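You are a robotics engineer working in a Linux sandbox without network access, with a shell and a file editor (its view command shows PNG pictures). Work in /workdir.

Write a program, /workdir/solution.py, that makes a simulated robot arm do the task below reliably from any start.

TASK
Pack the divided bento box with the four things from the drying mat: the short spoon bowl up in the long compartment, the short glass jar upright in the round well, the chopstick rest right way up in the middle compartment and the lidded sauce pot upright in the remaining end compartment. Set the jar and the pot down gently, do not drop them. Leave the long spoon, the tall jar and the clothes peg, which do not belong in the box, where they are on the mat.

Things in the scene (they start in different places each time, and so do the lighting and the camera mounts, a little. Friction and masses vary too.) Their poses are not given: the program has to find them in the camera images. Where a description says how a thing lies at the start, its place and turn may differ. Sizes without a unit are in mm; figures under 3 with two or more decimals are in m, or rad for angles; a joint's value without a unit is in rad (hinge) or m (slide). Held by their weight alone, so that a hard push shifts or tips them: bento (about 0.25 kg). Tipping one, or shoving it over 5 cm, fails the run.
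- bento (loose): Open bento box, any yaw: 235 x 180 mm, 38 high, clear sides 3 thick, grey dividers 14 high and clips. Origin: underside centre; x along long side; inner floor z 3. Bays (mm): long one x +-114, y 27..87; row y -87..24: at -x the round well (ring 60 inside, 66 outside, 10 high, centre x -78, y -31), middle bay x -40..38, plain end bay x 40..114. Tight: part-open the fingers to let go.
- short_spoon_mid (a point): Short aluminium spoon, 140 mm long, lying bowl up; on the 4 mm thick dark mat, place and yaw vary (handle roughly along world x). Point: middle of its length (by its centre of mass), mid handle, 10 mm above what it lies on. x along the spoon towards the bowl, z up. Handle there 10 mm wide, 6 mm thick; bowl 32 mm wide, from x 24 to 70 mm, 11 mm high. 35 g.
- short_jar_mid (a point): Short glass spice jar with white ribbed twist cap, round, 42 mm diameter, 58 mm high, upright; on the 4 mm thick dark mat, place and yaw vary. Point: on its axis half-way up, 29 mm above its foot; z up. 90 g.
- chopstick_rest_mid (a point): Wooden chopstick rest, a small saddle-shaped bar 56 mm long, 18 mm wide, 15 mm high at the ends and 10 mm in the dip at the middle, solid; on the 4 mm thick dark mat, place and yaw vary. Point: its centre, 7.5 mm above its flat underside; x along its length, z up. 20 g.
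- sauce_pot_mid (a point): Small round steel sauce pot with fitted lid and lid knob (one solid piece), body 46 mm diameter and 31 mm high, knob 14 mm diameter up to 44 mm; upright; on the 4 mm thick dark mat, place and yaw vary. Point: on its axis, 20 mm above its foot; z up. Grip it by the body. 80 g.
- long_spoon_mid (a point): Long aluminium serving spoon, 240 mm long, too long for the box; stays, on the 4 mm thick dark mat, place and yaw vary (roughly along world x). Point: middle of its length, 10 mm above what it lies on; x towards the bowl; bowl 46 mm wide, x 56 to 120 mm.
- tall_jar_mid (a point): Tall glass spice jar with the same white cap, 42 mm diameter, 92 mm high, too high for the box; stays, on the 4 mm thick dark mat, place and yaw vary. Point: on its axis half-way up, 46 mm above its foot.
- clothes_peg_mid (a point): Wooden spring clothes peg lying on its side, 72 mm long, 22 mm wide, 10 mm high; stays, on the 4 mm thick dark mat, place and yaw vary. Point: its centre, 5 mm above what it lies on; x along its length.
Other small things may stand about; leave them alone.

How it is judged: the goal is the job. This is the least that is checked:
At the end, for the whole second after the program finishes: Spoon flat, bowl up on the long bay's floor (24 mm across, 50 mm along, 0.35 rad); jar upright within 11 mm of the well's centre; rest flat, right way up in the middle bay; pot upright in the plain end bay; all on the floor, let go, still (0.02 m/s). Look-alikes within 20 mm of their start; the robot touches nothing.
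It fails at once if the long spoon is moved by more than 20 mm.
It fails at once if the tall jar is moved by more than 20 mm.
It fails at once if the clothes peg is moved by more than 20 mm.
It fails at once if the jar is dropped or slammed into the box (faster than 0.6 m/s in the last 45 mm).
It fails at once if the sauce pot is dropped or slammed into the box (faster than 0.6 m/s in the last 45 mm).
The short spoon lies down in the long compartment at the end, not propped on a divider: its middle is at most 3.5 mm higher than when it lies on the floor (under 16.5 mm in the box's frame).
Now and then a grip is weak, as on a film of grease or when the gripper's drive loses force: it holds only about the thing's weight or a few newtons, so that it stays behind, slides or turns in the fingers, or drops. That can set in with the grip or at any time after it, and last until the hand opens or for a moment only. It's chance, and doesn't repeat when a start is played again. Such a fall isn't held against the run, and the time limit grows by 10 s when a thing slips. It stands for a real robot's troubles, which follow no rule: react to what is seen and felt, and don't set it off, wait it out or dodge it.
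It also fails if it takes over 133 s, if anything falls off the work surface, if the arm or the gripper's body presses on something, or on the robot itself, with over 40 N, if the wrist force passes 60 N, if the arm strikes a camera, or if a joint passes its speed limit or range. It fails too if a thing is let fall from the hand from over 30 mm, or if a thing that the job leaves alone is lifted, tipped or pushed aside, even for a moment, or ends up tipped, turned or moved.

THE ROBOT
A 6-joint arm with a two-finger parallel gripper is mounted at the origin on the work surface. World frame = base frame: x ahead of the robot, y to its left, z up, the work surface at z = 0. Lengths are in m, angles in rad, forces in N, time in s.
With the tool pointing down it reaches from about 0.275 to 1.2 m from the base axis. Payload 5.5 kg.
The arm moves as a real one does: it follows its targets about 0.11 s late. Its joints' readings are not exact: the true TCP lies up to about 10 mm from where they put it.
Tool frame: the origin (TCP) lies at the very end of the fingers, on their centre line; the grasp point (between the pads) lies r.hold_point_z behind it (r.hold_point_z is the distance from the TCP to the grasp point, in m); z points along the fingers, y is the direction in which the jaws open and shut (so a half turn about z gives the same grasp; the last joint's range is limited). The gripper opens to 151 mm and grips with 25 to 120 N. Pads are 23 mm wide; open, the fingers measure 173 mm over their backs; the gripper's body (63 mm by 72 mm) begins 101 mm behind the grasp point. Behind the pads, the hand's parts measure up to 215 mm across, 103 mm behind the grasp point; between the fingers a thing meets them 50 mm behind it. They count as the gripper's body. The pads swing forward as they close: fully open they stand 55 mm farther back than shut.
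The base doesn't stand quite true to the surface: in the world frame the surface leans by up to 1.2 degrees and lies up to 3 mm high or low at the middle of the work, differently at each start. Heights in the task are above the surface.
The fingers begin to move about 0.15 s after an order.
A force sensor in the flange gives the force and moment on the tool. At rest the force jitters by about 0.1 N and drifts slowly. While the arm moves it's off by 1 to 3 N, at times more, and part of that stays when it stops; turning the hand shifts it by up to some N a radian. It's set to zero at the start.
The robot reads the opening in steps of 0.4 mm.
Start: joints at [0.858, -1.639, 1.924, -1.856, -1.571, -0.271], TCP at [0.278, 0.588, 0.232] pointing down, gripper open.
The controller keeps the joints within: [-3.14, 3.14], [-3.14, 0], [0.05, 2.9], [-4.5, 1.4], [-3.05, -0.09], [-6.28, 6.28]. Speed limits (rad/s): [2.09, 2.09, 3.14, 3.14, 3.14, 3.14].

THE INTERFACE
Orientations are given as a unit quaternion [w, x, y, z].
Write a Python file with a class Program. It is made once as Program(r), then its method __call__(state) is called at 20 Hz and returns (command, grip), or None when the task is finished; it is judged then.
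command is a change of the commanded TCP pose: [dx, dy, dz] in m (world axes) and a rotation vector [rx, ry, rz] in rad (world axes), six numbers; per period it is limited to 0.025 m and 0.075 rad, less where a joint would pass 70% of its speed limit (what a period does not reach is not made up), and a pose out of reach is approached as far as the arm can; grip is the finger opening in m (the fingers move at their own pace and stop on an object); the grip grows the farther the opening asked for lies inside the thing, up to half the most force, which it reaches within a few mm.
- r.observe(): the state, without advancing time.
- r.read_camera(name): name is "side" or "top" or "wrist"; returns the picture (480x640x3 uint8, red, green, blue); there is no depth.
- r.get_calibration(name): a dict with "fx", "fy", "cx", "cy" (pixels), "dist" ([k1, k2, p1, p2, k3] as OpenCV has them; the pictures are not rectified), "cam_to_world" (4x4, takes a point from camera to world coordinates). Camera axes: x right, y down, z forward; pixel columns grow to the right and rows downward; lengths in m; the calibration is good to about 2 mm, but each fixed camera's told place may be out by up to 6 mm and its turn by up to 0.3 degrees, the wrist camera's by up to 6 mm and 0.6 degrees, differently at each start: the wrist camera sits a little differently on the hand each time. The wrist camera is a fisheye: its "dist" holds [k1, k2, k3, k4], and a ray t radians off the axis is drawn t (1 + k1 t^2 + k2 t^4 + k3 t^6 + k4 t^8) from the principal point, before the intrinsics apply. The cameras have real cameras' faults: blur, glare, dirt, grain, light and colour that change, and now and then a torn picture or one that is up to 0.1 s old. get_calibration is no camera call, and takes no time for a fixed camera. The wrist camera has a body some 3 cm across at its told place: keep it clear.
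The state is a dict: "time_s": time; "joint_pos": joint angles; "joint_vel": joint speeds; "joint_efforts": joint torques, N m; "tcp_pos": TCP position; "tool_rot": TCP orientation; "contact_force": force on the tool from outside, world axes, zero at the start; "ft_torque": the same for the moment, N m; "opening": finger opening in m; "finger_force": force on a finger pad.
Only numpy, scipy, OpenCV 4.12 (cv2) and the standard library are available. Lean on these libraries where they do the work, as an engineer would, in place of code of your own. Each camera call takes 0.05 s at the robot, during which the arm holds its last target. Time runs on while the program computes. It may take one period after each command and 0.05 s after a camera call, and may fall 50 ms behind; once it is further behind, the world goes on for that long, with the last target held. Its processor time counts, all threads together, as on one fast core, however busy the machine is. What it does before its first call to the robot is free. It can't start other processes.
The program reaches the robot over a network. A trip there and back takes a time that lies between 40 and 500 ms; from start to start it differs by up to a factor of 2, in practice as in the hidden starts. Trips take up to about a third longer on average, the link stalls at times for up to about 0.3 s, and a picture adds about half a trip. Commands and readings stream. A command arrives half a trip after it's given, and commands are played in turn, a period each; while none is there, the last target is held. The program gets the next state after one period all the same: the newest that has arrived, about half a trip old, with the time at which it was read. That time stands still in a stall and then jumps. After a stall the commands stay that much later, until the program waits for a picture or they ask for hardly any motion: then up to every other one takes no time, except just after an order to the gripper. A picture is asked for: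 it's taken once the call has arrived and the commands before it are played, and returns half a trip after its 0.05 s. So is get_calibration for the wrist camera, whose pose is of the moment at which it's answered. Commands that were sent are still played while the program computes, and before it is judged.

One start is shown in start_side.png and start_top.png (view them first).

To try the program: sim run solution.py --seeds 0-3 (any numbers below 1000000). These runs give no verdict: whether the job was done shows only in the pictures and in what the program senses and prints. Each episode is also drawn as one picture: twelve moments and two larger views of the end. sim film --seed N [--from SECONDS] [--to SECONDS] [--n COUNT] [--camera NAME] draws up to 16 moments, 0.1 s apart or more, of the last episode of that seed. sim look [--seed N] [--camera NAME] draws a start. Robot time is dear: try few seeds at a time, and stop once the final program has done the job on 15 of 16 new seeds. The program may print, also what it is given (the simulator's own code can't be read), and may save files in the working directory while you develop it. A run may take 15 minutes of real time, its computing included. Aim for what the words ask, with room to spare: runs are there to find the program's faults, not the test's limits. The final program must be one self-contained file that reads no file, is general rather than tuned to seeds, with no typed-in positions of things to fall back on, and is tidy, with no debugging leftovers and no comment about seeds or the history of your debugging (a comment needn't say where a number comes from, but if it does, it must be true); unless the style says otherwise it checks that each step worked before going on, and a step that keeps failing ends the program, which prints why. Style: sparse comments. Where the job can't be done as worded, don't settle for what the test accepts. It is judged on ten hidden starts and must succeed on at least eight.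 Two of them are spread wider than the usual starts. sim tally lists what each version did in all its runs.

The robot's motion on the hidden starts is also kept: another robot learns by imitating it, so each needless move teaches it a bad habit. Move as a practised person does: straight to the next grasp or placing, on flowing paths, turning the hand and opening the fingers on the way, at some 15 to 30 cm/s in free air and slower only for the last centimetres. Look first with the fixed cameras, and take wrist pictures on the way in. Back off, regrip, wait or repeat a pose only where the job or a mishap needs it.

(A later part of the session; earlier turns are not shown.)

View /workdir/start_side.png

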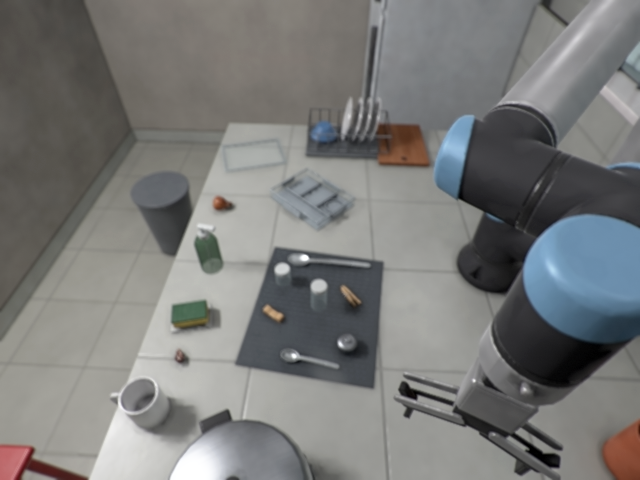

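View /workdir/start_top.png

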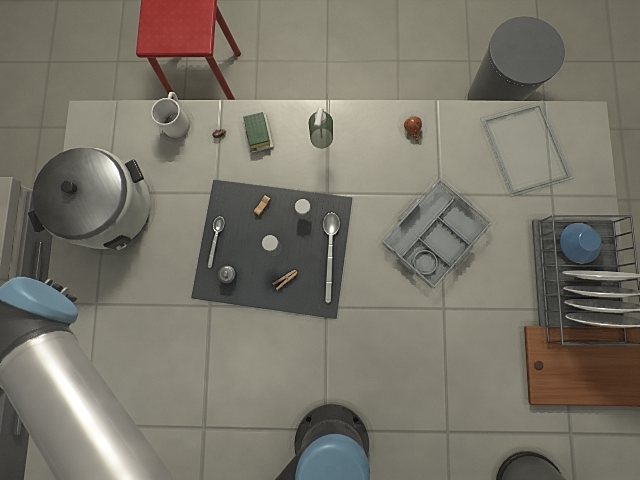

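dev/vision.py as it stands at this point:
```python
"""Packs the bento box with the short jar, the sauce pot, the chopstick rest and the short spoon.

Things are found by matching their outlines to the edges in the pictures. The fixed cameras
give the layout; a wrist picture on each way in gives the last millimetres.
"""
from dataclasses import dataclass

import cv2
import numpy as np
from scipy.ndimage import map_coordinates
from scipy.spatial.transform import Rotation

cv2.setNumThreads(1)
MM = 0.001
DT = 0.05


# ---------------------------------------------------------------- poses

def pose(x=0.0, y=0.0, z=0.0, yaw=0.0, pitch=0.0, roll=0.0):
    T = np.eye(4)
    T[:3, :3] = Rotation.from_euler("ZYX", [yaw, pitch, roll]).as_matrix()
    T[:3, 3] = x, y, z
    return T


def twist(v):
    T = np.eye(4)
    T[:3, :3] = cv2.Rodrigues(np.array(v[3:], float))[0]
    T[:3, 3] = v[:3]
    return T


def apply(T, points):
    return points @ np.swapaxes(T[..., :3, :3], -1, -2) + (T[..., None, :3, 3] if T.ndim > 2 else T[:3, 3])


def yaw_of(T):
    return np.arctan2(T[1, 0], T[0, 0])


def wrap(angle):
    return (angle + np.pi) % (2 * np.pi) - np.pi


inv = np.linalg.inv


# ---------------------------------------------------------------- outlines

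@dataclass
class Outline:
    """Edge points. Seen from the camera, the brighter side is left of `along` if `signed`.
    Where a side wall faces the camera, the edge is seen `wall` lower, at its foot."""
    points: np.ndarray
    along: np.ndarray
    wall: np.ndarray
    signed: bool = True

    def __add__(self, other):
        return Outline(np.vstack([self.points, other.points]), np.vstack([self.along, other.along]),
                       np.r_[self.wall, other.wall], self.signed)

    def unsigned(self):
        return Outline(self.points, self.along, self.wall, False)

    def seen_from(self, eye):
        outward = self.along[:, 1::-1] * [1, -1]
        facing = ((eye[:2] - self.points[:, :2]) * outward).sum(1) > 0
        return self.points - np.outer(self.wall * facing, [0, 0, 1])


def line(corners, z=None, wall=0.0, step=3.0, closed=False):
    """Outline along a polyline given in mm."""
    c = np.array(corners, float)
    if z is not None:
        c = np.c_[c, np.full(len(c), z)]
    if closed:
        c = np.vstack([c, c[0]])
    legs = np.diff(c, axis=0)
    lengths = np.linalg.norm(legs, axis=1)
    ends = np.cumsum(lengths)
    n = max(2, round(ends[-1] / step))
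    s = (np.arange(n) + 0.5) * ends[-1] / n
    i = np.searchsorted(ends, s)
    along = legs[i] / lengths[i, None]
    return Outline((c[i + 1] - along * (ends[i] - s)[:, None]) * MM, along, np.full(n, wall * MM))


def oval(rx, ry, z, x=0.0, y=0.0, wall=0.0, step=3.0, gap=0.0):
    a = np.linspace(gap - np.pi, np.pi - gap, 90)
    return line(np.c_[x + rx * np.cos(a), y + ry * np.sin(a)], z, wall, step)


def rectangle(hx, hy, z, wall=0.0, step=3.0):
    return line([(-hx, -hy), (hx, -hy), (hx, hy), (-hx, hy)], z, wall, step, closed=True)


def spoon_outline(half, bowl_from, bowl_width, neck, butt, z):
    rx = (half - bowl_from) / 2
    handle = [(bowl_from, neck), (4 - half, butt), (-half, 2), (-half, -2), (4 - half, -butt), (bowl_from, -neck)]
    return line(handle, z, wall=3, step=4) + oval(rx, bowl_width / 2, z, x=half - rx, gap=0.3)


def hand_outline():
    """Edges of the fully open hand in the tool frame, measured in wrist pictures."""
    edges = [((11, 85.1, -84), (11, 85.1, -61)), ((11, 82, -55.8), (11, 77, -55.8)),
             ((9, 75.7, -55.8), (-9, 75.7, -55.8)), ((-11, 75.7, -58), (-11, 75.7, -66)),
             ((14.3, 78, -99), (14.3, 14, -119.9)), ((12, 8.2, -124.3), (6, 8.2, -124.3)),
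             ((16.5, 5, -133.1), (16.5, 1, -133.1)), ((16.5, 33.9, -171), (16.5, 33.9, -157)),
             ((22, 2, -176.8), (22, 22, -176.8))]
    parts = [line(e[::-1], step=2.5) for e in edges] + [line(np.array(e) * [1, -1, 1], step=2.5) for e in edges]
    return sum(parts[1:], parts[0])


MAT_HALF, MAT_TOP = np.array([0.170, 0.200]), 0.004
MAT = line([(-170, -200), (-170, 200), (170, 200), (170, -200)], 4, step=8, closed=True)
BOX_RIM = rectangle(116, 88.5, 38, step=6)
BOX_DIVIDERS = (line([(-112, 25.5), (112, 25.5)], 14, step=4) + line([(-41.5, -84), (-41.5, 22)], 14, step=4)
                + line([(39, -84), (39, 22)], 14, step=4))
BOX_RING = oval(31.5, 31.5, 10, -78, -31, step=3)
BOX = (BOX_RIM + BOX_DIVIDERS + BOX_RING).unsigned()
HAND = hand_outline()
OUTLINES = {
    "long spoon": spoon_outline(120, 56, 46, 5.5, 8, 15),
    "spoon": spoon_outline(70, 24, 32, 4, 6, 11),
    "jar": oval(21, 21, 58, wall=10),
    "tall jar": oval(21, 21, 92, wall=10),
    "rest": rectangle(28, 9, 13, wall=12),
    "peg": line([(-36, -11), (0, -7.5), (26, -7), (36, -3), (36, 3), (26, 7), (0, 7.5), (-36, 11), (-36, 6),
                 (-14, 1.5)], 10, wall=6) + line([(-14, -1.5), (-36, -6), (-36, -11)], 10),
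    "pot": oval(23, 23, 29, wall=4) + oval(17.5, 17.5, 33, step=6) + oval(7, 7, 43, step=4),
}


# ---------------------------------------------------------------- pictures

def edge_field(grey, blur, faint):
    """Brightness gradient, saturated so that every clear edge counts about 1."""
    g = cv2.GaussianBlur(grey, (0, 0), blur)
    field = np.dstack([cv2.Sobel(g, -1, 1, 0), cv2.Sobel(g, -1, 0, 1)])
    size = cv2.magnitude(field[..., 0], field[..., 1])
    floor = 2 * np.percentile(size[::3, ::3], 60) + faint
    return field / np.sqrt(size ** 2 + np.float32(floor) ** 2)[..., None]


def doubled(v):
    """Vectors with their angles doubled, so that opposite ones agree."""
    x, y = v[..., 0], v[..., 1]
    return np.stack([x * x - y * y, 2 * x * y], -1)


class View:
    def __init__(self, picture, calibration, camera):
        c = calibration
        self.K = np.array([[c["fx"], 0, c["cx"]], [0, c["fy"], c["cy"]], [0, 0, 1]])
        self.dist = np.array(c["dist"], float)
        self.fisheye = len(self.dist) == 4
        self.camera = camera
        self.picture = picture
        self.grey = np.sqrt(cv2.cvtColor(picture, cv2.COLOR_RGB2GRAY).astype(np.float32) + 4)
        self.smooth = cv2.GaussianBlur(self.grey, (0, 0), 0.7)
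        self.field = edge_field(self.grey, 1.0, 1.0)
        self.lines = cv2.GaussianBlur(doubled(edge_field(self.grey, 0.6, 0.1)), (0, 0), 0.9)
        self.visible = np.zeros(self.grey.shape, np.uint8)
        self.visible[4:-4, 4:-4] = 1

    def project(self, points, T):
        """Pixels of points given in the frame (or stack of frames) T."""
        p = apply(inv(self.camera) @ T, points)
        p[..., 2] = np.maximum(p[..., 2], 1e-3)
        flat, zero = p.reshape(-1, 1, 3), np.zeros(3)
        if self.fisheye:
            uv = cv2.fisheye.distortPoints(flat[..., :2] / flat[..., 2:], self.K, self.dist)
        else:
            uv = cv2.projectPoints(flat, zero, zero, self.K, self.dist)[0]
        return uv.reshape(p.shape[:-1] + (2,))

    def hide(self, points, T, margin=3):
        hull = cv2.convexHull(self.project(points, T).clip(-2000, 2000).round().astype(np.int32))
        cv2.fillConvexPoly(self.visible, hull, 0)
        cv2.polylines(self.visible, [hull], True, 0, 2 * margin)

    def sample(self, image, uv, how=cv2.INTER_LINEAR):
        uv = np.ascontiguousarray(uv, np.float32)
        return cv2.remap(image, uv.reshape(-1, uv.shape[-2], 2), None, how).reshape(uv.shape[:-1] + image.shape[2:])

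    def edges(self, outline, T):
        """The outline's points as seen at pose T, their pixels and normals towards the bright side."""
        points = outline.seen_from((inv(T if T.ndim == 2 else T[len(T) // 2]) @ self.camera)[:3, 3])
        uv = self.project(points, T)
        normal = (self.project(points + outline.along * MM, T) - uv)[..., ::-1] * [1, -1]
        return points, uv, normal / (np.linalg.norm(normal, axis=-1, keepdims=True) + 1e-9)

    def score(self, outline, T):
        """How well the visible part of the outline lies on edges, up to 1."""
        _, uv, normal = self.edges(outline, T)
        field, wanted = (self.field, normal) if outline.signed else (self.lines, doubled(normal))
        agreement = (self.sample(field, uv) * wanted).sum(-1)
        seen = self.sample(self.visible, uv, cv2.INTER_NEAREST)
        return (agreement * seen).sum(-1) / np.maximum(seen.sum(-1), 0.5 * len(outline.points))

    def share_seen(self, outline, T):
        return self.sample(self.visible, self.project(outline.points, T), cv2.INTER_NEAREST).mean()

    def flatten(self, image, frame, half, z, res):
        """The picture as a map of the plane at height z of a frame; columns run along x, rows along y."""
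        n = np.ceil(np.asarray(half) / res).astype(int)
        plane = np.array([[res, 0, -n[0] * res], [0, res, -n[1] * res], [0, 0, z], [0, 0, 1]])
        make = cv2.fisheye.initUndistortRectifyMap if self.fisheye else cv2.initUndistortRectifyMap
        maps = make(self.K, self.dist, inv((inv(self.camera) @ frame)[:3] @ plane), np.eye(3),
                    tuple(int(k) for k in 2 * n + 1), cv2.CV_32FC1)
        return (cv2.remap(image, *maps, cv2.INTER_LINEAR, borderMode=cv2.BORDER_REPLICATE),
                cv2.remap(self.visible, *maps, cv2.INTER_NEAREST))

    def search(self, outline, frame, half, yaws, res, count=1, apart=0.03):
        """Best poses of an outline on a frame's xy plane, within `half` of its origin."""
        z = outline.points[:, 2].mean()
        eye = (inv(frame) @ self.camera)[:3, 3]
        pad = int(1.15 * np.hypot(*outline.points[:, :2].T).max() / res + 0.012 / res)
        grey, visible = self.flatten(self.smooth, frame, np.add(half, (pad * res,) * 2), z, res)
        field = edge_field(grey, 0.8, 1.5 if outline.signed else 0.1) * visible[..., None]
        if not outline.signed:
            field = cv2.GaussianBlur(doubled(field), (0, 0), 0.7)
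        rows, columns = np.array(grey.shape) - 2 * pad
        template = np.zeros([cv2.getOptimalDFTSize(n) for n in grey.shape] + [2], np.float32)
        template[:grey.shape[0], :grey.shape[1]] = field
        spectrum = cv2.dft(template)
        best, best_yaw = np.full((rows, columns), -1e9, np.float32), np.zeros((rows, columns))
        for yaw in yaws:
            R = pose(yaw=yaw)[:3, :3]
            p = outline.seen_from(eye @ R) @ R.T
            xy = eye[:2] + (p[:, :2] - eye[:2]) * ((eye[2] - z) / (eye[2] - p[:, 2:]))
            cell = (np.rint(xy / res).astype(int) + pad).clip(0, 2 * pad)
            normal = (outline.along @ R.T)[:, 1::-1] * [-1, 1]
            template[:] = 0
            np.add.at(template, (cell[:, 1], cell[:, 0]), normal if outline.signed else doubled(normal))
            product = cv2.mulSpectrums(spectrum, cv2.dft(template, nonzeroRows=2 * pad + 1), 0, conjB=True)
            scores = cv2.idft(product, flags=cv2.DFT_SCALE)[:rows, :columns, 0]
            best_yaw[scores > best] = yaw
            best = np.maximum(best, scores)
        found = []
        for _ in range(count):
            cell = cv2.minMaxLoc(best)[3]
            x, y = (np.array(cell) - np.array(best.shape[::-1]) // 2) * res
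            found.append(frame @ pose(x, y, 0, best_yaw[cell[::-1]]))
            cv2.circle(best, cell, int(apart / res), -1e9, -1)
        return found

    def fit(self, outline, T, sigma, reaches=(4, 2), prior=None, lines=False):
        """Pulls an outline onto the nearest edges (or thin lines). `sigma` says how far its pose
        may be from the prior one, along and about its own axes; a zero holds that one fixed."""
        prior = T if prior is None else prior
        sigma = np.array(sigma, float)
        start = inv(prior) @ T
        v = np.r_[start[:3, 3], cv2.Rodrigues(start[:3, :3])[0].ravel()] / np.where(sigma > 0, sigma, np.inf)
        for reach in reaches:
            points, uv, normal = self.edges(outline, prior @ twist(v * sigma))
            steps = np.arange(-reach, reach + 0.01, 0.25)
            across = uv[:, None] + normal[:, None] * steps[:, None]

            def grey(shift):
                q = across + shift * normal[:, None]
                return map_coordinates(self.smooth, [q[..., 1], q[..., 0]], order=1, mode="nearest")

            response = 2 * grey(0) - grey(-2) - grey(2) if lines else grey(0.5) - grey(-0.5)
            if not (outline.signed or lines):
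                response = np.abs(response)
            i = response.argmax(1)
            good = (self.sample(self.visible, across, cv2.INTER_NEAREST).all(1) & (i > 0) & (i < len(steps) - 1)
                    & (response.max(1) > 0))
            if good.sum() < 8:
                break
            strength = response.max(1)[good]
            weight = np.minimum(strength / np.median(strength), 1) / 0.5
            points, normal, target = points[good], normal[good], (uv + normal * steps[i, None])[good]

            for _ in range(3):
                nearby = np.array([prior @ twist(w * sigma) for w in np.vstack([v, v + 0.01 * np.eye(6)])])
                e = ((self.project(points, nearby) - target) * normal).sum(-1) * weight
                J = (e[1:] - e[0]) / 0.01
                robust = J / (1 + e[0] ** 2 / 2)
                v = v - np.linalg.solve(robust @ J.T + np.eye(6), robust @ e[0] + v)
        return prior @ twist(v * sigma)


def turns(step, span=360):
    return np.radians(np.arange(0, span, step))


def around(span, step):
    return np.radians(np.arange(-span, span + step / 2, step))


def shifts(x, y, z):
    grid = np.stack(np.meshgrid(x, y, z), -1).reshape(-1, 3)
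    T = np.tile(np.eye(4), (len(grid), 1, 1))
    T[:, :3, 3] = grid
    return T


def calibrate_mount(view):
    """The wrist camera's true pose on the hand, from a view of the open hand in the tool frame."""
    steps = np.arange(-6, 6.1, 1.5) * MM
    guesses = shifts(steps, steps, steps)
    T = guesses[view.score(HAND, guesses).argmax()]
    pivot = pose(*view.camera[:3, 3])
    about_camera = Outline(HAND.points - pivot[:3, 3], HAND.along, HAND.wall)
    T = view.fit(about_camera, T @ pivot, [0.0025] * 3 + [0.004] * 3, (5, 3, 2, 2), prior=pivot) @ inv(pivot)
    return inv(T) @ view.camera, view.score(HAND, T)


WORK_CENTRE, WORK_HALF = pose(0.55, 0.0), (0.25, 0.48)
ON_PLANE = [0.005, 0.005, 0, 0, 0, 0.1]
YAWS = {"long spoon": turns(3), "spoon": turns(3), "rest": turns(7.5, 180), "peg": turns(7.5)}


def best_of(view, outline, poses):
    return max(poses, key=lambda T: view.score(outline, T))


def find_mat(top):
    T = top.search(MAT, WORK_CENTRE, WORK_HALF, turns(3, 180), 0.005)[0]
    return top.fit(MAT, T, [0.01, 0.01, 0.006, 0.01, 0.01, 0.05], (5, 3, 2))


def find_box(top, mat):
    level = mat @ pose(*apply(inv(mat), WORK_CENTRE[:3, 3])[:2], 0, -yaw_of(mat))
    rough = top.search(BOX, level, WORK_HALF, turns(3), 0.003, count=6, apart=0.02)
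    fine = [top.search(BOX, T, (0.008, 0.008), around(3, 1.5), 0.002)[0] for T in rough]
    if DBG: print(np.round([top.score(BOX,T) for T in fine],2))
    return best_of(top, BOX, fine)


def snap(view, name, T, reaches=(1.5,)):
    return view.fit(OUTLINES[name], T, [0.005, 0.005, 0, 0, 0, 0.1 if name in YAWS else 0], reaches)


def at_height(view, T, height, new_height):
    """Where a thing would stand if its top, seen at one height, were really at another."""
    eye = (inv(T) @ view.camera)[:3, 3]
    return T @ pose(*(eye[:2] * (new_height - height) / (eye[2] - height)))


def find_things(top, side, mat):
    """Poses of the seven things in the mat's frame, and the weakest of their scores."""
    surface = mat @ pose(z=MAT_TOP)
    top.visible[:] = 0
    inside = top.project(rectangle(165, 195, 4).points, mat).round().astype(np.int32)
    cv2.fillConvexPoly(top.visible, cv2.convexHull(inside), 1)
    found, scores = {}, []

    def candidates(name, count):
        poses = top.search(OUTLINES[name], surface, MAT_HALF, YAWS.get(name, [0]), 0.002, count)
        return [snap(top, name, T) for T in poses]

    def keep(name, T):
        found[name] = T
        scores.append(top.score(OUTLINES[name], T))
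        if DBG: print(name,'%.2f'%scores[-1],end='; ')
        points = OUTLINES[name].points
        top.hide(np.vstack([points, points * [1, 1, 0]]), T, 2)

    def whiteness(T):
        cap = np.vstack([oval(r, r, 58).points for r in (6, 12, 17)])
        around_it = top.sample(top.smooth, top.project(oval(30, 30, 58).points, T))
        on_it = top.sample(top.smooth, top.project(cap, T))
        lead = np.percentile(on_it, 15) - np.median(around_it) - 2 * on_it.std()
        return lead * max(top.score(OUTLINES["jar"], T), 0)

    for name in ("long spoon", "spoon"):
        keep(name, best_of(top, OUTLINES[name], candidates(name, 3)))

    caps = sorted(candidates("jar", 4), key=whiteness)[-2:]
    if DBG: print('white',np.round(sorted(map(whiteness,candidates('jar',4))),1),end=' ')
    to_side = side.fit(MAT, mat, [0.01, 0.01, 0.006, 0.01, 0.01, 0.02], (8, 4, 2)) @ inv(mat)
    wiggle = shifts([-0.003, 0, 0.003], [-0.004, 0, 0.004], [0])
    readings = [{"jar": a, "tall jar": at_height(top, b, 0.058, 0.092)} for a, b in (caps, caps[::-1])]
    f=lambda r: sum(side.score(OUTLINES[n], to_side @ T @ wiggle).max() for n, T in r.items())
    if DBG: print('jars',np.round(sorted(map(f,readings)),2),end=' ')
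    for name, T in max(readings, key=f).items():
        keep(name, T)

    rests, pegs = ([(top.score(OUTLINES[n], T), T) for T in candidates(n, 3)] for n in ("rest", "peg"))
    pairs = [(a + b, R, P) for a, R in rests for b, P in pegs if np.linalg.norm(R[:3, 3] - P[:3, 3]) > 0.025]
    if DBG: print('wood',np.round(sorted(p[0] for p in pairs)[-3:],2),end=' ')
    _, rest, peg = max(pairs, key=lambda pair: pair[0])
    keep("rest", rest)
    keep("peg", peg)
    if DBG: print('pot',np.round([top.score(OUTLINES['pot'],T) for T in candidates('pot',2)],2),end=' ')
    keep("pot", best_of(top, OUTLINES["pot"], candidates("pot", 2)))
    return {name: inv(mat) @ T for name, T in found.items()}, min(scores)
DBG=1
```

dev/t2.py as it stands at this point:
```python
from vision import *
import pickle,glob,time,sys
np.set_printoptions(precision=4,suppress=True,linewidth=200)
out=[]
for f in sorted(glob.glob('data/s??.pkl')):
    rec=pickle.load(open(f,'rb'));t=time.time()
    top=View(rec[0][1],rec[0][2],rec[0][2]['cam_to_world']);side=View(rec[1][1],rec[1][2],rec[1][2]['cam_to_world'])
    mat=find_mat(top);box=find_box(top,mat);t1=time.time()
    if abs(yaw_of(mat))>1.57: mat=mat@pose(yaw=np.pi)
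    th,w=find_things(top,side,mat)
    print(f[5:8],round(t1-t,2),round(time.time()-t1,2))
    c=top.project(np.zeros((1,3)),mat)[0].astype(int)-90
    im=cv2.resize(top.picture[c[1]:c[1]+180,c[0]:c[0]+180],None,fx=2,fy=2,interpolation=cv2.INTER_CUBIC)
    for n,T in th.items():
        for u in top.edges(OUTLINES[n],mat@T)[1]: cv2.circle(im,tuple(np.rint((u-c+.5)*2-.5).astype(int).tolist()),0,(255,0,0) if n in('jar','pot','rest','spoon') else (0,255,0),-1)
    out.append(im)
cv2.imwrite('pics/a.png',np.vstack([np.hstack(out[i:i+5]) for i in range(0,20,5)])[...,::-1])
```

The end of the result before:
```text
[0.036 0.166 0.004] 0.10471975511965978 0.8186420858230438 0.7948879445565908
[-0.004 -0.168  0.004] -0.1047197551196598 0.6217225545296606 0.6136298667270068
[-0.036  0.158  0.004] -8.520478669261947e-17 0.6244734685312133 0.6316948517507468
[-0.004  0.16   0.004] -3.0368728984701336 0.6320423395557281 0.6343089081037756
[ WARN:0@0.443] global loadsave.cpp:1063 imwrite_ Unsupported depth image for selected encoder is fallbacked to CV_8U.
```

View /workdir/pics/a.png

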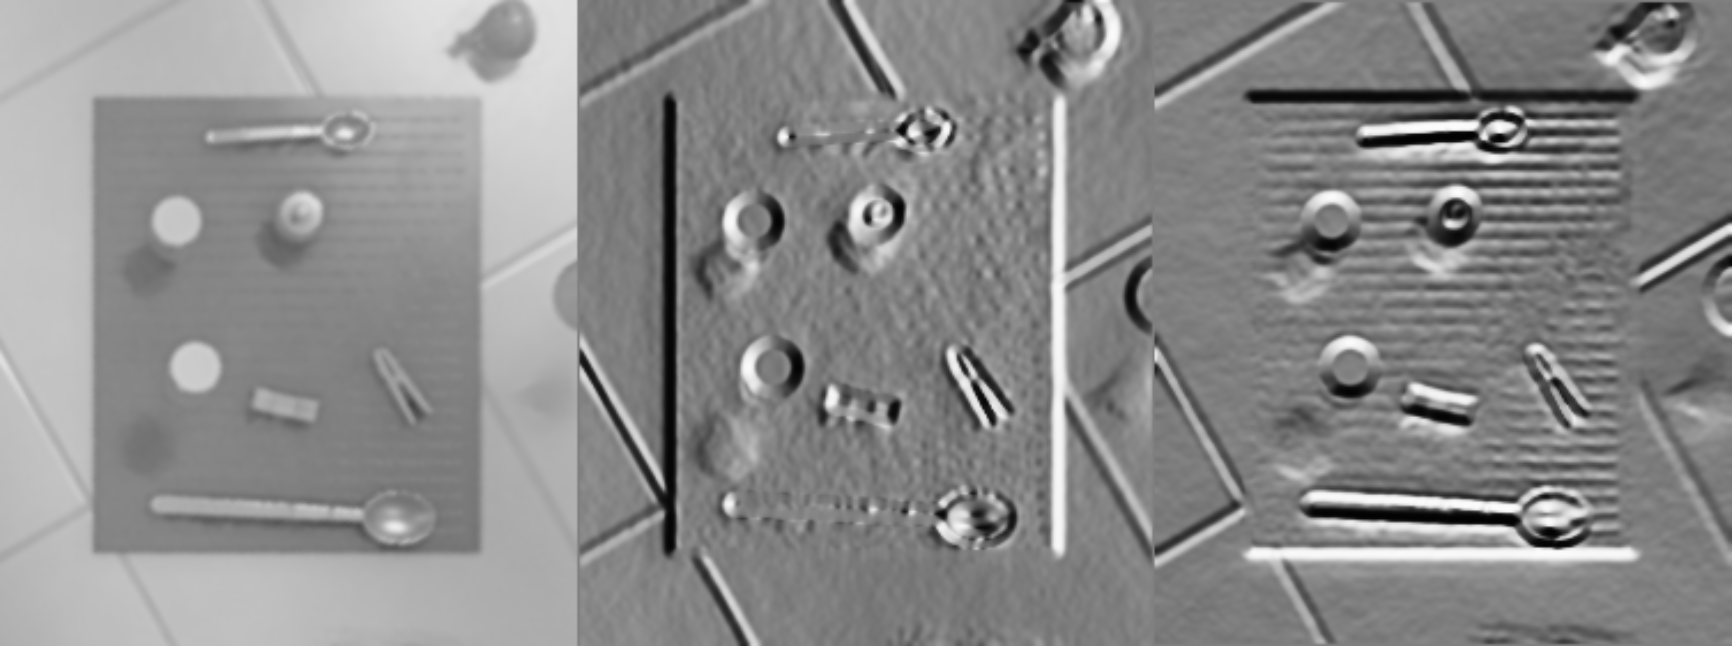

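```bash
cd /workdir; python3 - <<'E'
s=open('dev/vision.py').read()
s=s.replace('''    def score(self, outline, T):
        """How well the visible part of the outline lies on edges, up to 1."""''','''    def score(self, outline, T, least=1.0):
        """How well the outline lies on edges, up to 1. Hidden parts are excused down to a share `least`."""''')
s=s.replace("0.5 * len(outline.points))","least * len(outline.points))")
s=s.replace("oval(rx, bowl_width / 2, z,","oval(rx + 0.7, bowl_width / 2 + 0.7, z,")
s=s.replace("DBG=1","DBG=0")
open('dev/vision.py','w').write(s)
E
sed -i 's/^from vision import \*/from vision import *\nimport vision;vision.DBG=1/' dev/t2.py; python3 dev/t2.py | grep -v '^\[' | cut -c1-200
cat > dev/motion.py <<'E'


# ---------------------------------------------------------------- the hand and the things

DOWN = pose(roll=np.pi)
FINGER_LINK = 0.080


def setback(opening):
    """How far the fingertips stand behind the TCP at an opening."""
    return FINGER_LINK - np.sqrt(FINGER_LINK ** 2 - (np.minimum(opening, 0.151) / 2 + 0.0005) ** 2)


@dataclass
class Grasp:
    tool: np.ndarray
    width: float
    opening: float
    awkward: float = 0.0


def grasp(width, spare, tip, yaw, x=0.0, awkward=0.0):
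    """Grasp from above in the thing's frame, with the fingertips `tip` above its foot."""
    return Grasp(pose(x, 0, tip - setback(width), yaw) @ DOWN, width, width + spare, awkward)


GRASPS = {
    "jar": [grasp(0.042, 0.022, 0.018, a) for a in turns(15)],
    "pot": [grasp(0.046, 0.022, 0.007, a) for a in turns(15)],
    "rest": [grasp(0.018, 0.018, 0.003, a, x, 40 * abs(x)) for a in turns(180) for x in (0, -0.012, 0.012)]
    + [grasp(0.056, 0.018, 0.003, a + np.pi / 2, awkward=2.0) for a in turns(180)],
    "spoon": [grasp(0.010, 0.020, 0.003, a, x, 40 * abs(x)) for a in turns(180) for x in (0, -0.015, -0.03)],
}
BAYS = {"jar": (-0.078, -0.031), "pot": (0.077, -0.031), "rest": (-0.001, -0.031), "spoon": (0.0, 0.0565)}
BAY_YAWS = {"jar": turns(15), "pot": turns(15), "rest": turns(90), "spoon": turns(180)}
BOX_FLOOR = 0.003
LET_GO = 0.011


def column(radius, top):
    return np.vstack([oval(r, r, top, step=6).points for r in (radius, radius / 2)])


SOLIDS = {name: o.points + [0, 0, 0.002] for name, o in OUTLINES.items()}
SOLIDS.update({"jar": column(21, 58), "tall jar": column(21, 92), "pot": np.vstack([column(23, 33), column(7, 44)])})
BOX_SOLID = np.vstack([rectangle(114.5, 87, 38, step=7).points, rectangle(124, 97, 38, step=12).points,
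                       BOX_DIVIDERS.points[::2], BOX_RING.points[::2]])


def clearance(tools, opening, obstacles, load=None):
    """Least distance from the tops of obstacles to the hand and its load, for each tool pose."""
    x, y, z = np.moveaxis(apply(inv(tools), obstacles), -1, 0)
    half = np.reshape(opening, (-1, 1)) / 2
    tip = setback(2 * half)
    blocks = [(0.012, half, half + 0.011, tip), (0.015, half, half + 0.020, tip + 0.032),
              (0.024, half, half + 0.033, tip + 0.053), (0.036, 0, 0.042, 0.119), (0.015, 0, half, 0.068)]
    gaps = [(abs(x) - hx, np.maximum(inner - abs(y), abs(y) - outer), z + front) for hx, inner, outer, front in blocks]
    if load is not None:
        low, high = load.min(0), load.max(0)
        gaps.append((np.maximum(low[0] - x, x - high[0]), np.maximum(low[1] - y, y - high[1]), z - high[2]))
    return np.sqrt(np.min([sum(np.maximum(g, 0) ** 2 for g in gap).min(-1) for gap in gaps], 0))


def hide_hand(view, tool, opening):
    half, tip = opening / 2, setback(opening)

    def corners(*rows):
        return np.array([(s * x, y, z) for x, ys, z in rows for y in ys for s in (1, -1)])

    for side in (1, -1):
        pad = corners((0.012, (half, half + 0.011), -tip), (0.012, (half, half + 0.011), -tip - 0.04))
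        links = corners((0.015, (half, half + 0.015), -tip - 0.038), (0.023, (half + 0.033,), -tip - 0.056),
                        (0.015, (0.005,), -0.13), (0.023, (0.04,), -0.15))
        view.hide(pad * [1, side, 1], tool, 2)
        view.hide(links * [1, side, 1], tool, 2)
    view.hide(corners((0.02, (-0.036, 0.036), -0.13), (0.032, (-0.036, 0.036), -0.24)), tool)


# ---------------------------------------------------------------- paths

SPEED, TURN_RATE = 0.28, 1.2
HOVER = 0.075


def progress(duration, ramp=0.4):
    """Share of a move done after each period: steady, with smooth ramps at both ends."""
    speed = np.convolve(np.ones(max(1, int(np.ceil(duration / DT)))), np.hanning(int(ramp / DT) + 2)[1:-1])
    return np.cumsum(speed) / speed.sum()


def leg(shift, turn=(0, 0, 0), speed=SPEED, ramp=0.4):
    duration = max(np.linalg.norm(shift) / speed, np.linalg.norm(turn) / TURN_RATE)
    return np.outer(progress(duration, ramp), np.r_[shift, turn])


def blend(start, legs):
    """Tool poses, one per period, from overlapping legs given as (first period, leg)."""
    total = np.zeros((max(first + len(part) for first, part in legs), 6))
    for first, part in legs:
        total[first:first + len(part)] += part
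        total[first + len(part):] += part[-1]
    path = np.tile(start, (len(total), 1, 1))
    path[:, :3, 3] += total[:, :3]
    path[:, :3, :3] = Rotation.from_rotvec(total[:, 3:]).as_matrix() @ start[:3, :3]
    return path


def turn_between(A, B):
    return Rotation.from_matrix(B[:3, :3] @ A[:3, :3].T).as_rotvec()


def route(start, goal, obstacles, opening, new_opening, load=None):
    """The quickest rise, crossing and descent that keeps clear, and the opening along it."""
    shift = goal[:3, 3] - start[:3, 3]
    across = leg(shift * [1, 1, 0], turn_between(start, goal))
    options = []
    for extra in (0, 0.02, 0.04, 0.07, 0.12):
        rise = max(shift[2], 0) + extra
        up, down = leg([0, 0, rise], speed=0.22), leg([0, 0, shift[2] - rise], speed=0.2)
        for delay in (0.25, 0.45, 0.7, 1.0) if rise > 0.001 else (0,):
            for tail in (0, 0.4, 1.0) if rise - shift[2] > 0.001 else (0,):
                first = int(delay * len(up))
                sink = max(first + len(across) - int((1 - tail) * len(down)), len(up) - 6)
                options.append((sink + len(down) + 100 * extra, len(up), [(0, up), (first, across), (sink, down)]))
    best = None
    for _, risen, legs in sorted(options, key=lambda option: option[0]):
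        path = blend(start, legs)
        openings = np.where(np.arange(len(path)) >= risen - 5, new_opening, opening)
        room = clearance(path[::2], np.maximum(openings, opening)[::2], obstacles, load)
        from_start, to_goal = (np.linalg.norm(path[::2, :2, 3] - T[:2, 3], axis=1) for T in (start, goal))
        wanted = np.minimum(np.minimum(0.7 * room[0] + 0.2 * from_start, 0.7 * room[-1] + 0.2 * to_goal), 0.018)
        spare = (room - wanted).min()
        if best is None or spare > best[0]:
            best = spare, path, openings
        if spare >= 0:
            break
    return best[1:]


def approach(start, goal, slow, speed, beyond=0.0):
    """Lines up with the goal high above it, and covers the last `slow` metres at `speed`."""
    axis = goal[:3, 2]
    shift = goal[:3, 3] - start[:3, 3]
    depth = shift @ axis
    slow = min(slow, depth)
    sideways = leg(shift - depth * axis, turn_between(start, goal), speed=0.15, ramp=0.35)
    fast = leg((depth - slow) * axis, speed=0.15, ramp=0.45)
    first = max(0, len(sideways) - len(fast) // 2)
    creep = leg((slow + beyond) * axis, speed=speed, ramp=0.2)
    return blend(start, [(0, sideways), (first, fast), (first + len(fast) - 5, creep)])


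# ---------------------------------------------------------------- the job

class GiveUp(Exception):
    pass


class Mishap(Exception):
    pass


def reported_tool(state):
    T = pose(*state["tcp_pos"])
    T[:3, :3] = Rotation.from_quat(state["tool_rot"], scalar_first=True).as_matrix()
    return T


class Program:
    def __init__(self, r):
        self.r = r
        self.steps = self.job()

    def __call__(self, state):
        self.state = state
        try:
            return next(self.steps, None)
        except (GiveUp,Mishap) as reason:
            print("Stopped:", reason)

    def job(self):
        self.tool = reported_tool(self.state)
        self.grip = self.state["opening"]
        self.survey()
        for name in GRASPS:
            yield from self.pack(name)
        up = self.tool @ pose(-0.02,0,-0.13)
        yield from self.follow(*route(self.tool, up, self.obstacles(), self.grip, self.grip))
        yield from self.look()

    # -- seeing

    def fixed_view(self, name):
        calibration = self.r.get_calibration(name)
        return View(self.r.read_camera(name), calibration, np.array(calibration["cam_to_world"]))

    def survey(self):
        self.lens = self.r.get_calibration("wrist")
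        told = inv(self.tool) @ self.lens["cam_to_world"]
        self.mount, score = calibrate_mount(View(self.r.read_camera("wrist"), self.lens, told))
        top, side = self.fixed_view("top"), self.fixed_view("side")
        mat = find_mat(top)
        self.frames = {"mat": mat, "box": find_box(top, mat)}
        things, weakest = find_things(top, side, mat)
        self.things = {name: ("mat", T) for name, T in things.items()}
        self.sighted = set()
        log('survey',score,weakest)

    def look(self):
        yield from self.wait(3)
        picture = self.r.read_camera("wrist")
        state = self.r.observe()
        tool = reported_tool(state)
        view = View(picture, self.lens, tool @ self.mount)
        hide_hand(view, tool, state["opening"])
        log('look',(inv(self.tool)@tool)[:3,3]*1000)
        return view

    def where(self, name):
        frame, T = self.things[name]
        return self.frames[frame] @ T

    def obstacles(self, but=None):
        return np.vstack([apply(self.frames["box"], BOX_SOLID)]
                         + [apply(self.where(n), SOLIDS[n]) for n in self.things if n != but])

    def sight_mat(self, view):
        old = self.frames["mat"]
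        first = "mat" not in self.sighted
        T = view.search(MAT, old, (0.03, 0.03), around(1, 1), 0.004)[0] if first else old
        T = view.fit(MAT, T, [0.01, 0.01, 0.008, 0.015, 0.015, 0.02], (10, 5, 2, 2) if first else (5, 2, 2))
        self.frames["mat"] = T
        if "box" not in self.sighted:
            self.frames["box"] = T @ inv(old) @ self.frames["box"]
        self.sighted.add("mat")
        log('mat',(T-old)[:3,3]*1000,T[:3,3],T[:2,2],view.score(MAT,T,.3),view.share_seen(MAT,T))
        for name, (frame, local) in self.things.items():
            if frame == "mat" and view.share_seen(OUTLINES[name], T @ local) > 0.6:
                seen = snap(view, name, T @ local, (4, 2))
                score = view.score(OUTLINES[name], seen, 0.5)
                log('   ',name,(inv(T@local)@seen)[:2,3]*1000,score)
                if score > 0.5 and np.linalg.norm(seen[:2, 3] - view.camera[:2, 3]) < 0.16:
                    self.things[name] = "mat", inv(T) @ seen

    def sight_box(self, view):
        old = self.frames["box"]
        T = view.search(BOX, old, (0.02, 0.02), around(3, 1.5), 0.002)[0]
        T = view.fit(BOX, T, [0.005, 0.005, 0.005, 0.004, 0.004, 0.03], (4, 3, 2), lines=True)
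        self.frames["box"] = T
        self.sighted.add("box")
        log('box',(T-old)[:3,3]*1000,T[:3,3],T[:2,2],view.score(BOX,T,.3),view.share_seen(BOX,T))

    # -- moving

    def wait(self, periods):
        for _ in range(periods):
            yield np.zeros(6), self.grip

    def follow(self, path, openings=None, stop=None):
        """Sends a path; returns True if `stop` cut it short."""
        for i, T in enumerate(path):
            if stop and stop():
                return True
            if openings is not None:
                self.grip = float(openings[i])
            command = np.r_[T[:3, 3] - self.tool[:3, 3], turn_between(self.tool, T)]
            self.tool = T
            yield command, self.grip
        return False

    def move_fingers(self, opening):
        self.grip = opening
        readings = []
        for i in range(50):
            yield from self.wait(1)
            readings.append(self.state["opening"])
            arrived = abs(readings[-1] - opening) < 0.001
            if arrived or (i > 6 and np.ptp(readings[-3:]) < 0.0005 and abs(readings[-1]-readings[0])>0.001):
                break

    def touch_down(self, path):
        base = self.state["contact_force"][2]
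        touched = yield from self.follow(path, stop=lambda: self.state["contact_force"][2] - base > 4)
        if touched:
            back = self.tool.copy()
            back[2, 3] = self.state["tcp_pos"][2]
            yield from self.follow([back])
        return touched

    # -- packing

    def choose(self, name):
        """The grasp and the pose in the box with the most room and the least turning."""
        thing, box = self.where(name), self.frames["box"]
        obstacles = self.obstacles(but=name)
        grasps = GRASPS[name]
        picks = np.array([thing @ g.tool for g in grasps])
        pick_room = clearance(picks, [g.opening for g in grasps], obstacles)
        options = []
        rooms = {}
        for g, pick, room in zip(grasps, picks, pick_room):
            for yaw in BAY_YAWS[name]:
                target = pose(*BAYS[name], BOX_FLOOR, yaw)
                place = box @ target @ g.tool
                key = tuple((target @ g.tool).round(4).ravel() + 0)
                if key not in rooms:
                    rooms[key] = clearance(place[None], g.width + LET_GO, obstacles)[0]
                first, second = wrap(yaw_of(pick) - yaw_of(self.tool)), wrap(yaw_of(place) - yaw_of(pick))
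                wound = abs(self.state["joint_pos"][5] - first - second)
                cost = (abs(first) + abs(second) + g.awkward + 10 * max(wound - 4.2, 0)
                        + 400 * max(0.016 - room, 0) + 400 * max(0.010 - rooms[key], 0))
                options.append((cost, g, target, room, rooms[key], first, second))
        best = min(options, key=lambda option: option[0])
        log('choose',name,best[3:])
        return best[1:3]

    def pack(self, name):
        g, target = self.choose(name)
        hover = self.where(name) @ g.tool @ pose(-0.02, 0, -HOVER)
        if not self.sighted:
            shift = hover[:3, 3] - self.tool[:3, 3]
            along = leg(shift * [0, 1, 0], turn_between(self.tool, hover), speed=0.25)
            out, down = leg(shift * [1, 0, 0], speed=0.2), leg(shift * [0, 0, 1], speed=0.15)
            end = max(len(along), len(out) + 10)
            hover_path = blend(self.tool, [(0, along), (end - len(out), out), (end+4 - len(down), down)])
            self.grip = g.opening
            yield from self.follow(hover_path)
        else:
            yield from self.follow(*route(self.tool, hover, self.obstacles(), self.grip, g.opening))
        self.sight_mat((yield from self.look()))
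        g, target = self.choose(name)
        pick = self.where(name) @ g.tool
        touched = yield from self.touch_down(approach(self.tool, pick, 0.008, 0.03))
        log('at pick',touched)
        yield from self.move_fingers(max(g.width - 0.008, 0))
        log('gripped',self.state['opening'],self.state['finger_force'])
        held = inv(self.tool) @ self.where(name)
        del self.things[name]
        load = apply(held, np.vstack([SOLIDS[name], SOLIDS[name] * [1, 1, 0]]))
        hover = self.frames["box"] @ target @ inv(held) @ pose(-0.01, 0, -HOVER)
        path, _ = route(self.tool, hover, self.obstacles(), g.width, g.width, load)
        yield from self.follow(path)
        view = yield from self.look()
        view.hide(load, self.tool)
        self.sight_box(view)
        place = self.frames["box"] @ target @ inv(held)
        touched = yield from self.touch_down(approach(self.tool, place, 0.006, 0.012, beyond=0.006))
        log('placed',touched,(inv(place)@self.tool)[2,3]*1000)
        yield from self.move_fingers(g.width + LET_GO)
        self.things[name] = "box", target
E
cat > dev/tail.py <<'E'


import pickle as _p
_L={'pics':[],'states':[],'log':[],'cmds':[]}
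_now=[0]
def log(*a):
    with np.printoptions(precision=4,suppress=True):
        t='%.2f '%_now[0]+' '.join('%.3f'%x if isinstance(x,(float,np.floating)) else str(np.array(x,float).round(4)) if isinstance(x,tuple) else str(x) for x in a)
    _L['log'].append(t)
class _R:
    def __init__(s,r): s.r=r; s.prog=None
    def __getattr__(s,k): return getattr(s.r,k)
    def read_camera(s,n):
        im=s.r.read_camera(n); p=s.prog
        _L['pics'].append(dict(name=n,im=im,state=s.r.observe(),calib=s.r.get_calibration(n) if n!='wrist' else None,
           **{k:(v.copy() if hasattr(v,'copy') else v) for k,v in vars(p).items() if k in('frames','things','mount','lens','tool','sighted','held')}))
        return im
_P=Program
class Program(_P):
    def __init__(s,r):
        w=_R(r); w.prog=s; _P.__init__(s,w); s._tag='%05d'%(abs(r.get_calibration('top')['cam_to_world'][0][3])*1e7%1e5); print('TAG',s._tag); s._n=0
    def __call__(s,st):
        _now[0]=st['time_s']; _L['states'].append(st); out=None
        try:
            out=_P.__call__(s,st)
        finally:
            _L['cmds'].append((out,s.tool.copy()))
            f=np.linalg.norm(st['contact_force'])
            if out is None or (f>35 and s._n<3):
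                s._n+=1
                _p.dump(_L,open(f'data/run_{s._tag}.pkl','wb'))
        return out
E
cat > dev/go.sh <<'E'
#!/bin/bash
cd /workdir
cat dev/vision.py dev/motion.py dev/tail.py > dev/run.py
sim run dev/run.py --seeds $1 > dev/last.log
python3 - <<'P'
import re,os,pickle
s=open('dev/last.log').read();print(s)
for seed,tag in re.findall(r'seed (\d+): (?!drawn).*?TAG (\d+)',s,re.S):
    if os.path.exists(f'data/run_{tag}.pkl'):
        os.rename(f'data/run_{tag}.pkl',f'data/r{int(seed):03d}.pkl')
        open(f'data/r{int(seed):03d}.txt','w').write('\n'.join(pickle.load(open(f'data/r{int(seed):03d}.pkl','rb'))['log'])+'\n')
P
E
chmod +x dev/go.sh; dev/go.sh 0-1; cat data/r000.txt data/r001.txt
```

```text
long spoon 0.97; spoon 0.95; white [-0.8 -0.5  2.9  3.1] jars [0.54 1.92] jar 0.97; tall jar 0.97; wood [1.28 1.28 1.7 ] rest 0.94; peg 0.76; pot [0.77 0.17] pot 0.77; s00 0.41 0.51
long spoon 0.92; spoon 0.96; white [-1.   1.2  2.4  3.2] jars [0.49 1.77] jar 0.93; tall jar 0.87; wood [1.36 1.45 1.84] rest 0.93; peg 0.91; pot [0.81 0.15] pot 0.81; s01 0.4 0.51
long spoon 0.94; spoon 0.87; white [-0.9 -0.8  4.   4.1] jars [0.35 1.96] jar 0.97; tall jar 0.97; wood [1.38 1.45 1.84] rest 0.94; peg 0.90; pot [0.74 0.24] pot 0.74; s02 0.39 0.51
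long spoon 0.94; spoon 0.94; white [-1.1 -0.1  4.2  4.2] jars [0.54 1.89] jar 0.98; tall jar 0.98; wood [1.42 1.52 1.85] rest 0.95; peg 0.90; pot [0.75 0.25] pot 0.75; s03 0.4 0.51
long spoon 0.97; spoon 0.97; white [0.6 0.8 3.6 4.2] jars [0.26 1.81] jar 0.97; tall jar 0.90; wood [1.29 1.34 1.78] rest 0.93; peg 0.85; pot [0.83 0.18] pot 0.83; s04 0.4 0.53
long spoon 0.95; spoon 0.95; white [-1.3  0.5  3.8  4.7] jars [0.4 1.9] jar 0.98; tall jar 0.97; wood [1.41 1.44 1.84] rest 0.95; peg 0.89; pot [0.81 0.21] pot 0.81; s05 0.41 0.51
long spoon 0.95; spoon 0.96; white [-1.   1.7  3.7  4. ] jars [0.32 1.78] jar 0.88; tall jar 0.96; wood [1.32 1.35 1.83] rest 0.93; peg 0.90; pot [0.81 0.19] pot 0.81; s06 0.47 0.57
long spoon 0.95; spoon 0.96; white [-1.1 -1.   4.   4.6] jars [0.44 1.95] jar 0.98; tall jar 0.98; wood [1.38 1.55 1.88] rest 0.95; peg 0.93; pot [0.81 0.19] pot 0.81; s07 0.4 0.51
long spoon 0.96; spoon 0.96; white [-1.1  0.5  4.   4.2] jars [0.09 1.61] jar 0.97; tall jar 0.98; wood [1.34 1.35 1.87] rest 0.96; peg 0.92; pot [0.82 0.21] pot 0.82; s08 0.41 0.51
long spoon 0.84; spoon 0.94; white [-1.2  1.1  4.5  4.7] jars [0.3  1.89] jar 0.96; tall jar 0.97; wood [1.39 1.43 1.84] rest 0.94; peg 0.91; pot [0.71 0.19] pot 0.71; s09 0.44 0.51
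long spoon 0.97; spoon 0.97; white [-0.4 -0.4  4.   4.2] jars [0.44 1.88] jar 0.98; tall jar 0.92; wood [1.35 1.5  1.85] rest 0.94; peg 0.91; pot [0.76 0.2 ] pot 0.76; s10 0.41 0.51
long spoon 0.96; spoon 0.95; white [0.5 1.1 2.5 2.8] jars [0.29 1.7 ] jar 0.83; tall jar 0.82; wood [1.3  1.49 1.81] rest 0.92; peg 0.89; pot [0.71 0.27] pot 0.71; s11 0.4 0.53
long spoon 0.85; spoon 0.97; white [-1.3 -0.9  3.7  4.6] jars [-0.13  1.74] jar 0.97; tall jar 0.98; wood [1.39 1.42 1.8 ] rest 0.89; peg 0.91; pot [0.84 0.33] pot 0.84; s12 0.43 0.53
long spoon 0.95; spoon 0.95; white [-1.2  0.9  4.   4.1] jars [0.27 1.94] jar 0.98; tall jar 0.97; wood [1.36 1.48 1.83] rest 0.93; peg 0.89; pot [0.77 0.13] pot 0.77; s13 0.58 0.56
long spoon 0.93; spoon 0.65; white [-2.5 -2.  -0.5  3.4] jars [-0.04  1.1 ] jar 0.98; tall jar 0.26; wood [1.02 1.03 1.07] rest 0.61; peg 0.46; pot [0.69 0.18] pot 0.69; s14 0.61 0.76
long spoon 0.91; spoon 0.93; white [-0.8  0.5  4.   4.2] jars [0.25 1.94] jar 0.98; tall jar 0.98; wood [1.38 1.47 1.81] rest 0.91; peg 0.90; pot [0.81 0.24] pot 0.81; s15 0.43 0.55
long spoon 0.94; spoon 0.94; white [-3.  -0.9  4.   4.5] jars [0.32 1.8 ] jar 0.98; tall jar 0.98; wood [1.42 1.47 1.82] rest 0.92; peg 0.90; pot [0.62 0.22] pot 0.62; s16 0.43 0.51
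long spoon 0.96; spoon 0.96; white [-1.5 -0.6  4.1  4.4] jars [0.5  1.92] jar 0.97; tall jar 0.98; wood [1.37 1.43 1.88] rest 0.95; peg 0.93; pot [0.78 0.19] pot 0.78; s17 0.51 0.56
long spoon 0.97; spoon 0.96; white [-1.   2.2  4.1  4.4] jars [0.5  1.77] jar 0.87; tall jar 0.89; wood [1.31 1.32 1.78] rest 0.93; peg 0.86; pot [0.83 0.2 ] pot 0.83; s18 0.41 0.54
long spoon 0.96; spoon 0.96; white [-1.6 -0.8  3.6  4.1] jars [0.22 1.83] jar 0.99; tall jar 0.97; wood [1.35 1.4  1.78] rest 0.91; peg 0.87; pot [0.77 0.21] pot 0.77; s19 0.42 0.52
seed 0: ran (40.94 s, 0.79 s of it while the program computed)
  peaks (forces smoothed over 0.04 s; joint_speed as a share of its limit): {'wrist_N': 24.31, 'joint_speed': 0.33}
  printed:
    TAG 64082
seed 1: ran (36.78 s, 1.22 s of it while the program computed)
  peaks (forces smoothed over 0.04 s; joint_speed as a share of its limit): {'wrist_N': 20.56, 'joint_speed': 0.35}
  printed:
    TAG 75800
seed 0 drawn, picture: /workdir/pics/film_23_0.png
seed 1 drawn, picture: /workdir/pics/film_23_1.png
2 run

0.00 survey 0.824 0.760
0.00 choose jar [ 0.0166  0.0128 -0.6614 -0.0487]
3.24 look [-0.0326 -0.0029 -0.0155]
3.24 mat [-0.5313  6.4374  2.0758] [0.4579 0.2565 0.0098] [-0.012  -0.0238] 0.915 0.843
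3.24     long spoon [-1.39    0.4597] 0.858
3.24     spoon [ 0.2951 -1.5338] 0.921
3.24     jar [-0.8991  0.7929] 0.850
3.24     tall jar [ 0.5605 -0.7206] 0.937
3.24     rest [2.0853 0.506 ] 0.937
3.24     peg [-1.8205 -0.8842] 0.947
3.24     pot [-1.9283  0.9351] 0.711
3.24 choose jar [ 0.0171  0.0128  0.0097 -0.0488]
4.46 at pick False
4.95 gripped 0.040 61.085
7.91 look [-0.0762 -0.1406  0.1448]
7.91 box [ 5.7121 -5.7372 10.3165] [ 0.5952 -0.2938  0.0087] [-0.0046 -0.0231] 0.672 0.461
9.78 placed False 6.000
10.12 choose pot [ 0.0161  0.0095  0.1011 -0.3628]
13.12 look [-0.0637  0.0164  0.0034]
13.12 mat [ 0.5018 -1.1276 -1.607 ] [0.4584 0.2553 0.0081] [-0.0181 -0.0255] 0.958 0.681
13.12     long spoon [2.0984 0.165 ] 0.853
13.12     peg [0.5833 1.8861] 0.927
13.12     pot [ 1.5987 -0.4006] 0.654
13.12 choose pot [ 0.016   0.0095  0.0004 -0.3632]
14.42 at pick False
14.92 gripped 0.043 62.524
18.02 look [-0.0863 -0.1549  0.0983]
18.02 box [-1.5741 -1.3111 -0.6688] [ 0.5936 -0.2951  0.008 ] [-0.0087 -0.0188] 0.679 0.903
19.93 placed True 2.338
20.27 choose rest [ 0.0237  0.0215  0.9898 -0.9898]
22.93 look [-0.0395  0.0193 -0.0012]
22.93 mat [-0.7058 -0.072   2.4005] [0.4577 0.2553 0.0106] [-0.0123 -0.0189] 0.878 0.768
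22.93     long spoon [-2.0675 -0.5925] 0.872
22.93     tall jar [ 0.6256 -0.0827] 0.902
22.93     rest [ 0.0532 -0.0489] 0.969
22.93     peg [0.1906 0.0244] 0.946
22.93 choose rest [ 0.0236  0.0215  0.0117 -1.0015]
24.14 at pick False
24.64 gripped 0.012 62.243
27.24 look [-0.0524 -0.13    0.0399]
27.24 box [ 0.8419 -0.2697 -0.3693] [ 0.5945 -0.2954  0.0076] [-0.0127 -0.0197] 0.741 0.700
29.27 placed True 2.728
29.62 choose spoon [ 0.0573  0.0006 -0.1624  0.1624]
31.88 look [ 0.06    0.1121 -0.0055]
31.88 mat [ 0.3159 -2.1189 -0.6742] [0.458  0.2531 0.0099] [-0.0195 -0.0165] 0.962 0.811
31.88     long spoon [ 1.8877 -1.7412] 0.815
31.88     spoon [-0.3532 -0.1657] 0.961
31.88     tall jar [-0.6498  1.0693] 0.793
31.88     peg [1.8845 2.2354] 0.546
31.88 choose spoon [0.0576 0.0006 0.0025 0.1599]
33.21 at pick False
33.77 gripped 0.004 58.894
36.12 look [-0.0504 -0.0825  0.0804]
36.12 box [-0.7423 -0.1714 -1.2246] [ 0.5937 -0.2955  0.0064] [-0.0142 -0.0165] 0.677 0.819
37.89 placed True 1.424
39.44 look [ 0.0066 -0.0014  0.0005]
0.00 survey 0.858 0.812
0.00 choose jar [ 0.0162  0.0128 -0.9698 -0.2116]
4.53 look [-0.0462 -0.0153  0.0011]
4.53 mat [14.0419 -4.4896  8.0259] [ 0.6349 -0.1052  0.0014] [-0.002   0.0028] 0.902 0.681
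4.53     long spoon [1.5873 1.2146] 0.768
4.53     jar [-1.4974  0.0908] 0.608
4.53     rest [-2.1584 -0.1001] 0.830
4.53     peg [ 2.9293 -0.7985] 0.906
4.53 choose jar [ 0.0159  0.0128  0.0073 -0.2115]
5.76 at pick False
6.26 gripped 0.040 61.197
8.01 look [-0.0831  0.067   0.0881]
8.01 box [9.4332 8.5963 5.3467] [0.591  0.299  0.0056] [ 0.0044 -0.0048] 0.580 0.452
9.84 placed True 3.549
10.14 choose pot [ 0.029   0.0095 -0.0443 -0.2175]
12.29 look [-0.0168 -0.0708 -0.0106]
12.29 mat [-0.3769 -1.0859  1.4597] [ 0.6346 -0.1063  0.0029] [-0.0008  0.0014] 0.906 0.800
12.29     long spoon [0.8549 0.8221] 0.762
12.29     spoon [-0.9825  1.823 ] 0.937
12.29     rest [-1.3314  0.3601] 0.853
12.29     peg [ 0.607  -0.3067] 0.932
12.29     pot [-0.9663  0.4888] 0.845
12.29 choose pot [ 0.0287  0.0095 -0.0005 -0.2171]
13.57 at pick False
14.07 gripped 0.043 62.293
16.27 look [-0.0562  0.1188  0.0984]
16.27 box [ 6.4888 -1.3178 -0.7515] [0.5975 0.2977 0.0048] [ 0.0051 -0.0055] 0.556 0.913
18.00 placed True 1.234
18.35 choose rest [ 0.0237  0.0215  0.9641 -0.9641]
21.10 look [ 0.016  -0.0606  0.0253]
21.10 mat [-0.4378 -1.1446 -0.4349] [ 0.6341 -0.1074  0.0024] [0.0029 0.0038] 0.955 0.784
21.10     long spoon [ 0.2192 -0.6516] 0.690
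21.10     spoon [0.0624 0.1112] 0.905
21.10     rest [-0.3071  1.571 ] 0.963
21.10     peg [ 2.6398 -0.5208] 0.861
21.10 choose rest [ 0.0228  0.0215  0.0072 -0.9713]
22.28 at pick False
22.78 gripped 0.013 62.529
25.28 look [-0.0198  0.0771  0.0436]
25.28 box [-7.1477  1.8991  0.0732] [0.5903 0.2996 0.0049] [ 0.0032 -0.0068] 0.615 0.684
26.97 placed True 1.369
27.32 choose spoon [ 0.0835  0.0006  0.4966 -0.4966]
29.02 look [ 0.0322 -0.071   0.0002]
29.02 mat [0.7829 2.4284 0.1015] [ 0.6349 -0.105   0.0025] [-0.0019 -0.0005] 0.867 0.778
29.02     long spoon [0.8053 2.6942] 0.711
29.02     spoon [-0.1251 -1.3497] 0.924
29.02     tall jar [-0.5216 -0.1137] 0.198
29.02     peg [-3.0579  1.1585] 0.897
29.02 choose spoon [ 0.0828  0.0006  0.0092 -0.5058]
30.19 at pick False
30.69 gripped 0.004 59.157
32.09 look [-0.019   0.0753  0.0461]
32.09 box [ 0.0015 -0.3823  0.5202] [0.5903 0.2992 0.0054] [ 0.0001 -0.0071] 0.626 0.806
33.77 placed True 1.376
35.33 look [ 0.0105 -0.0099  0.0003]
```

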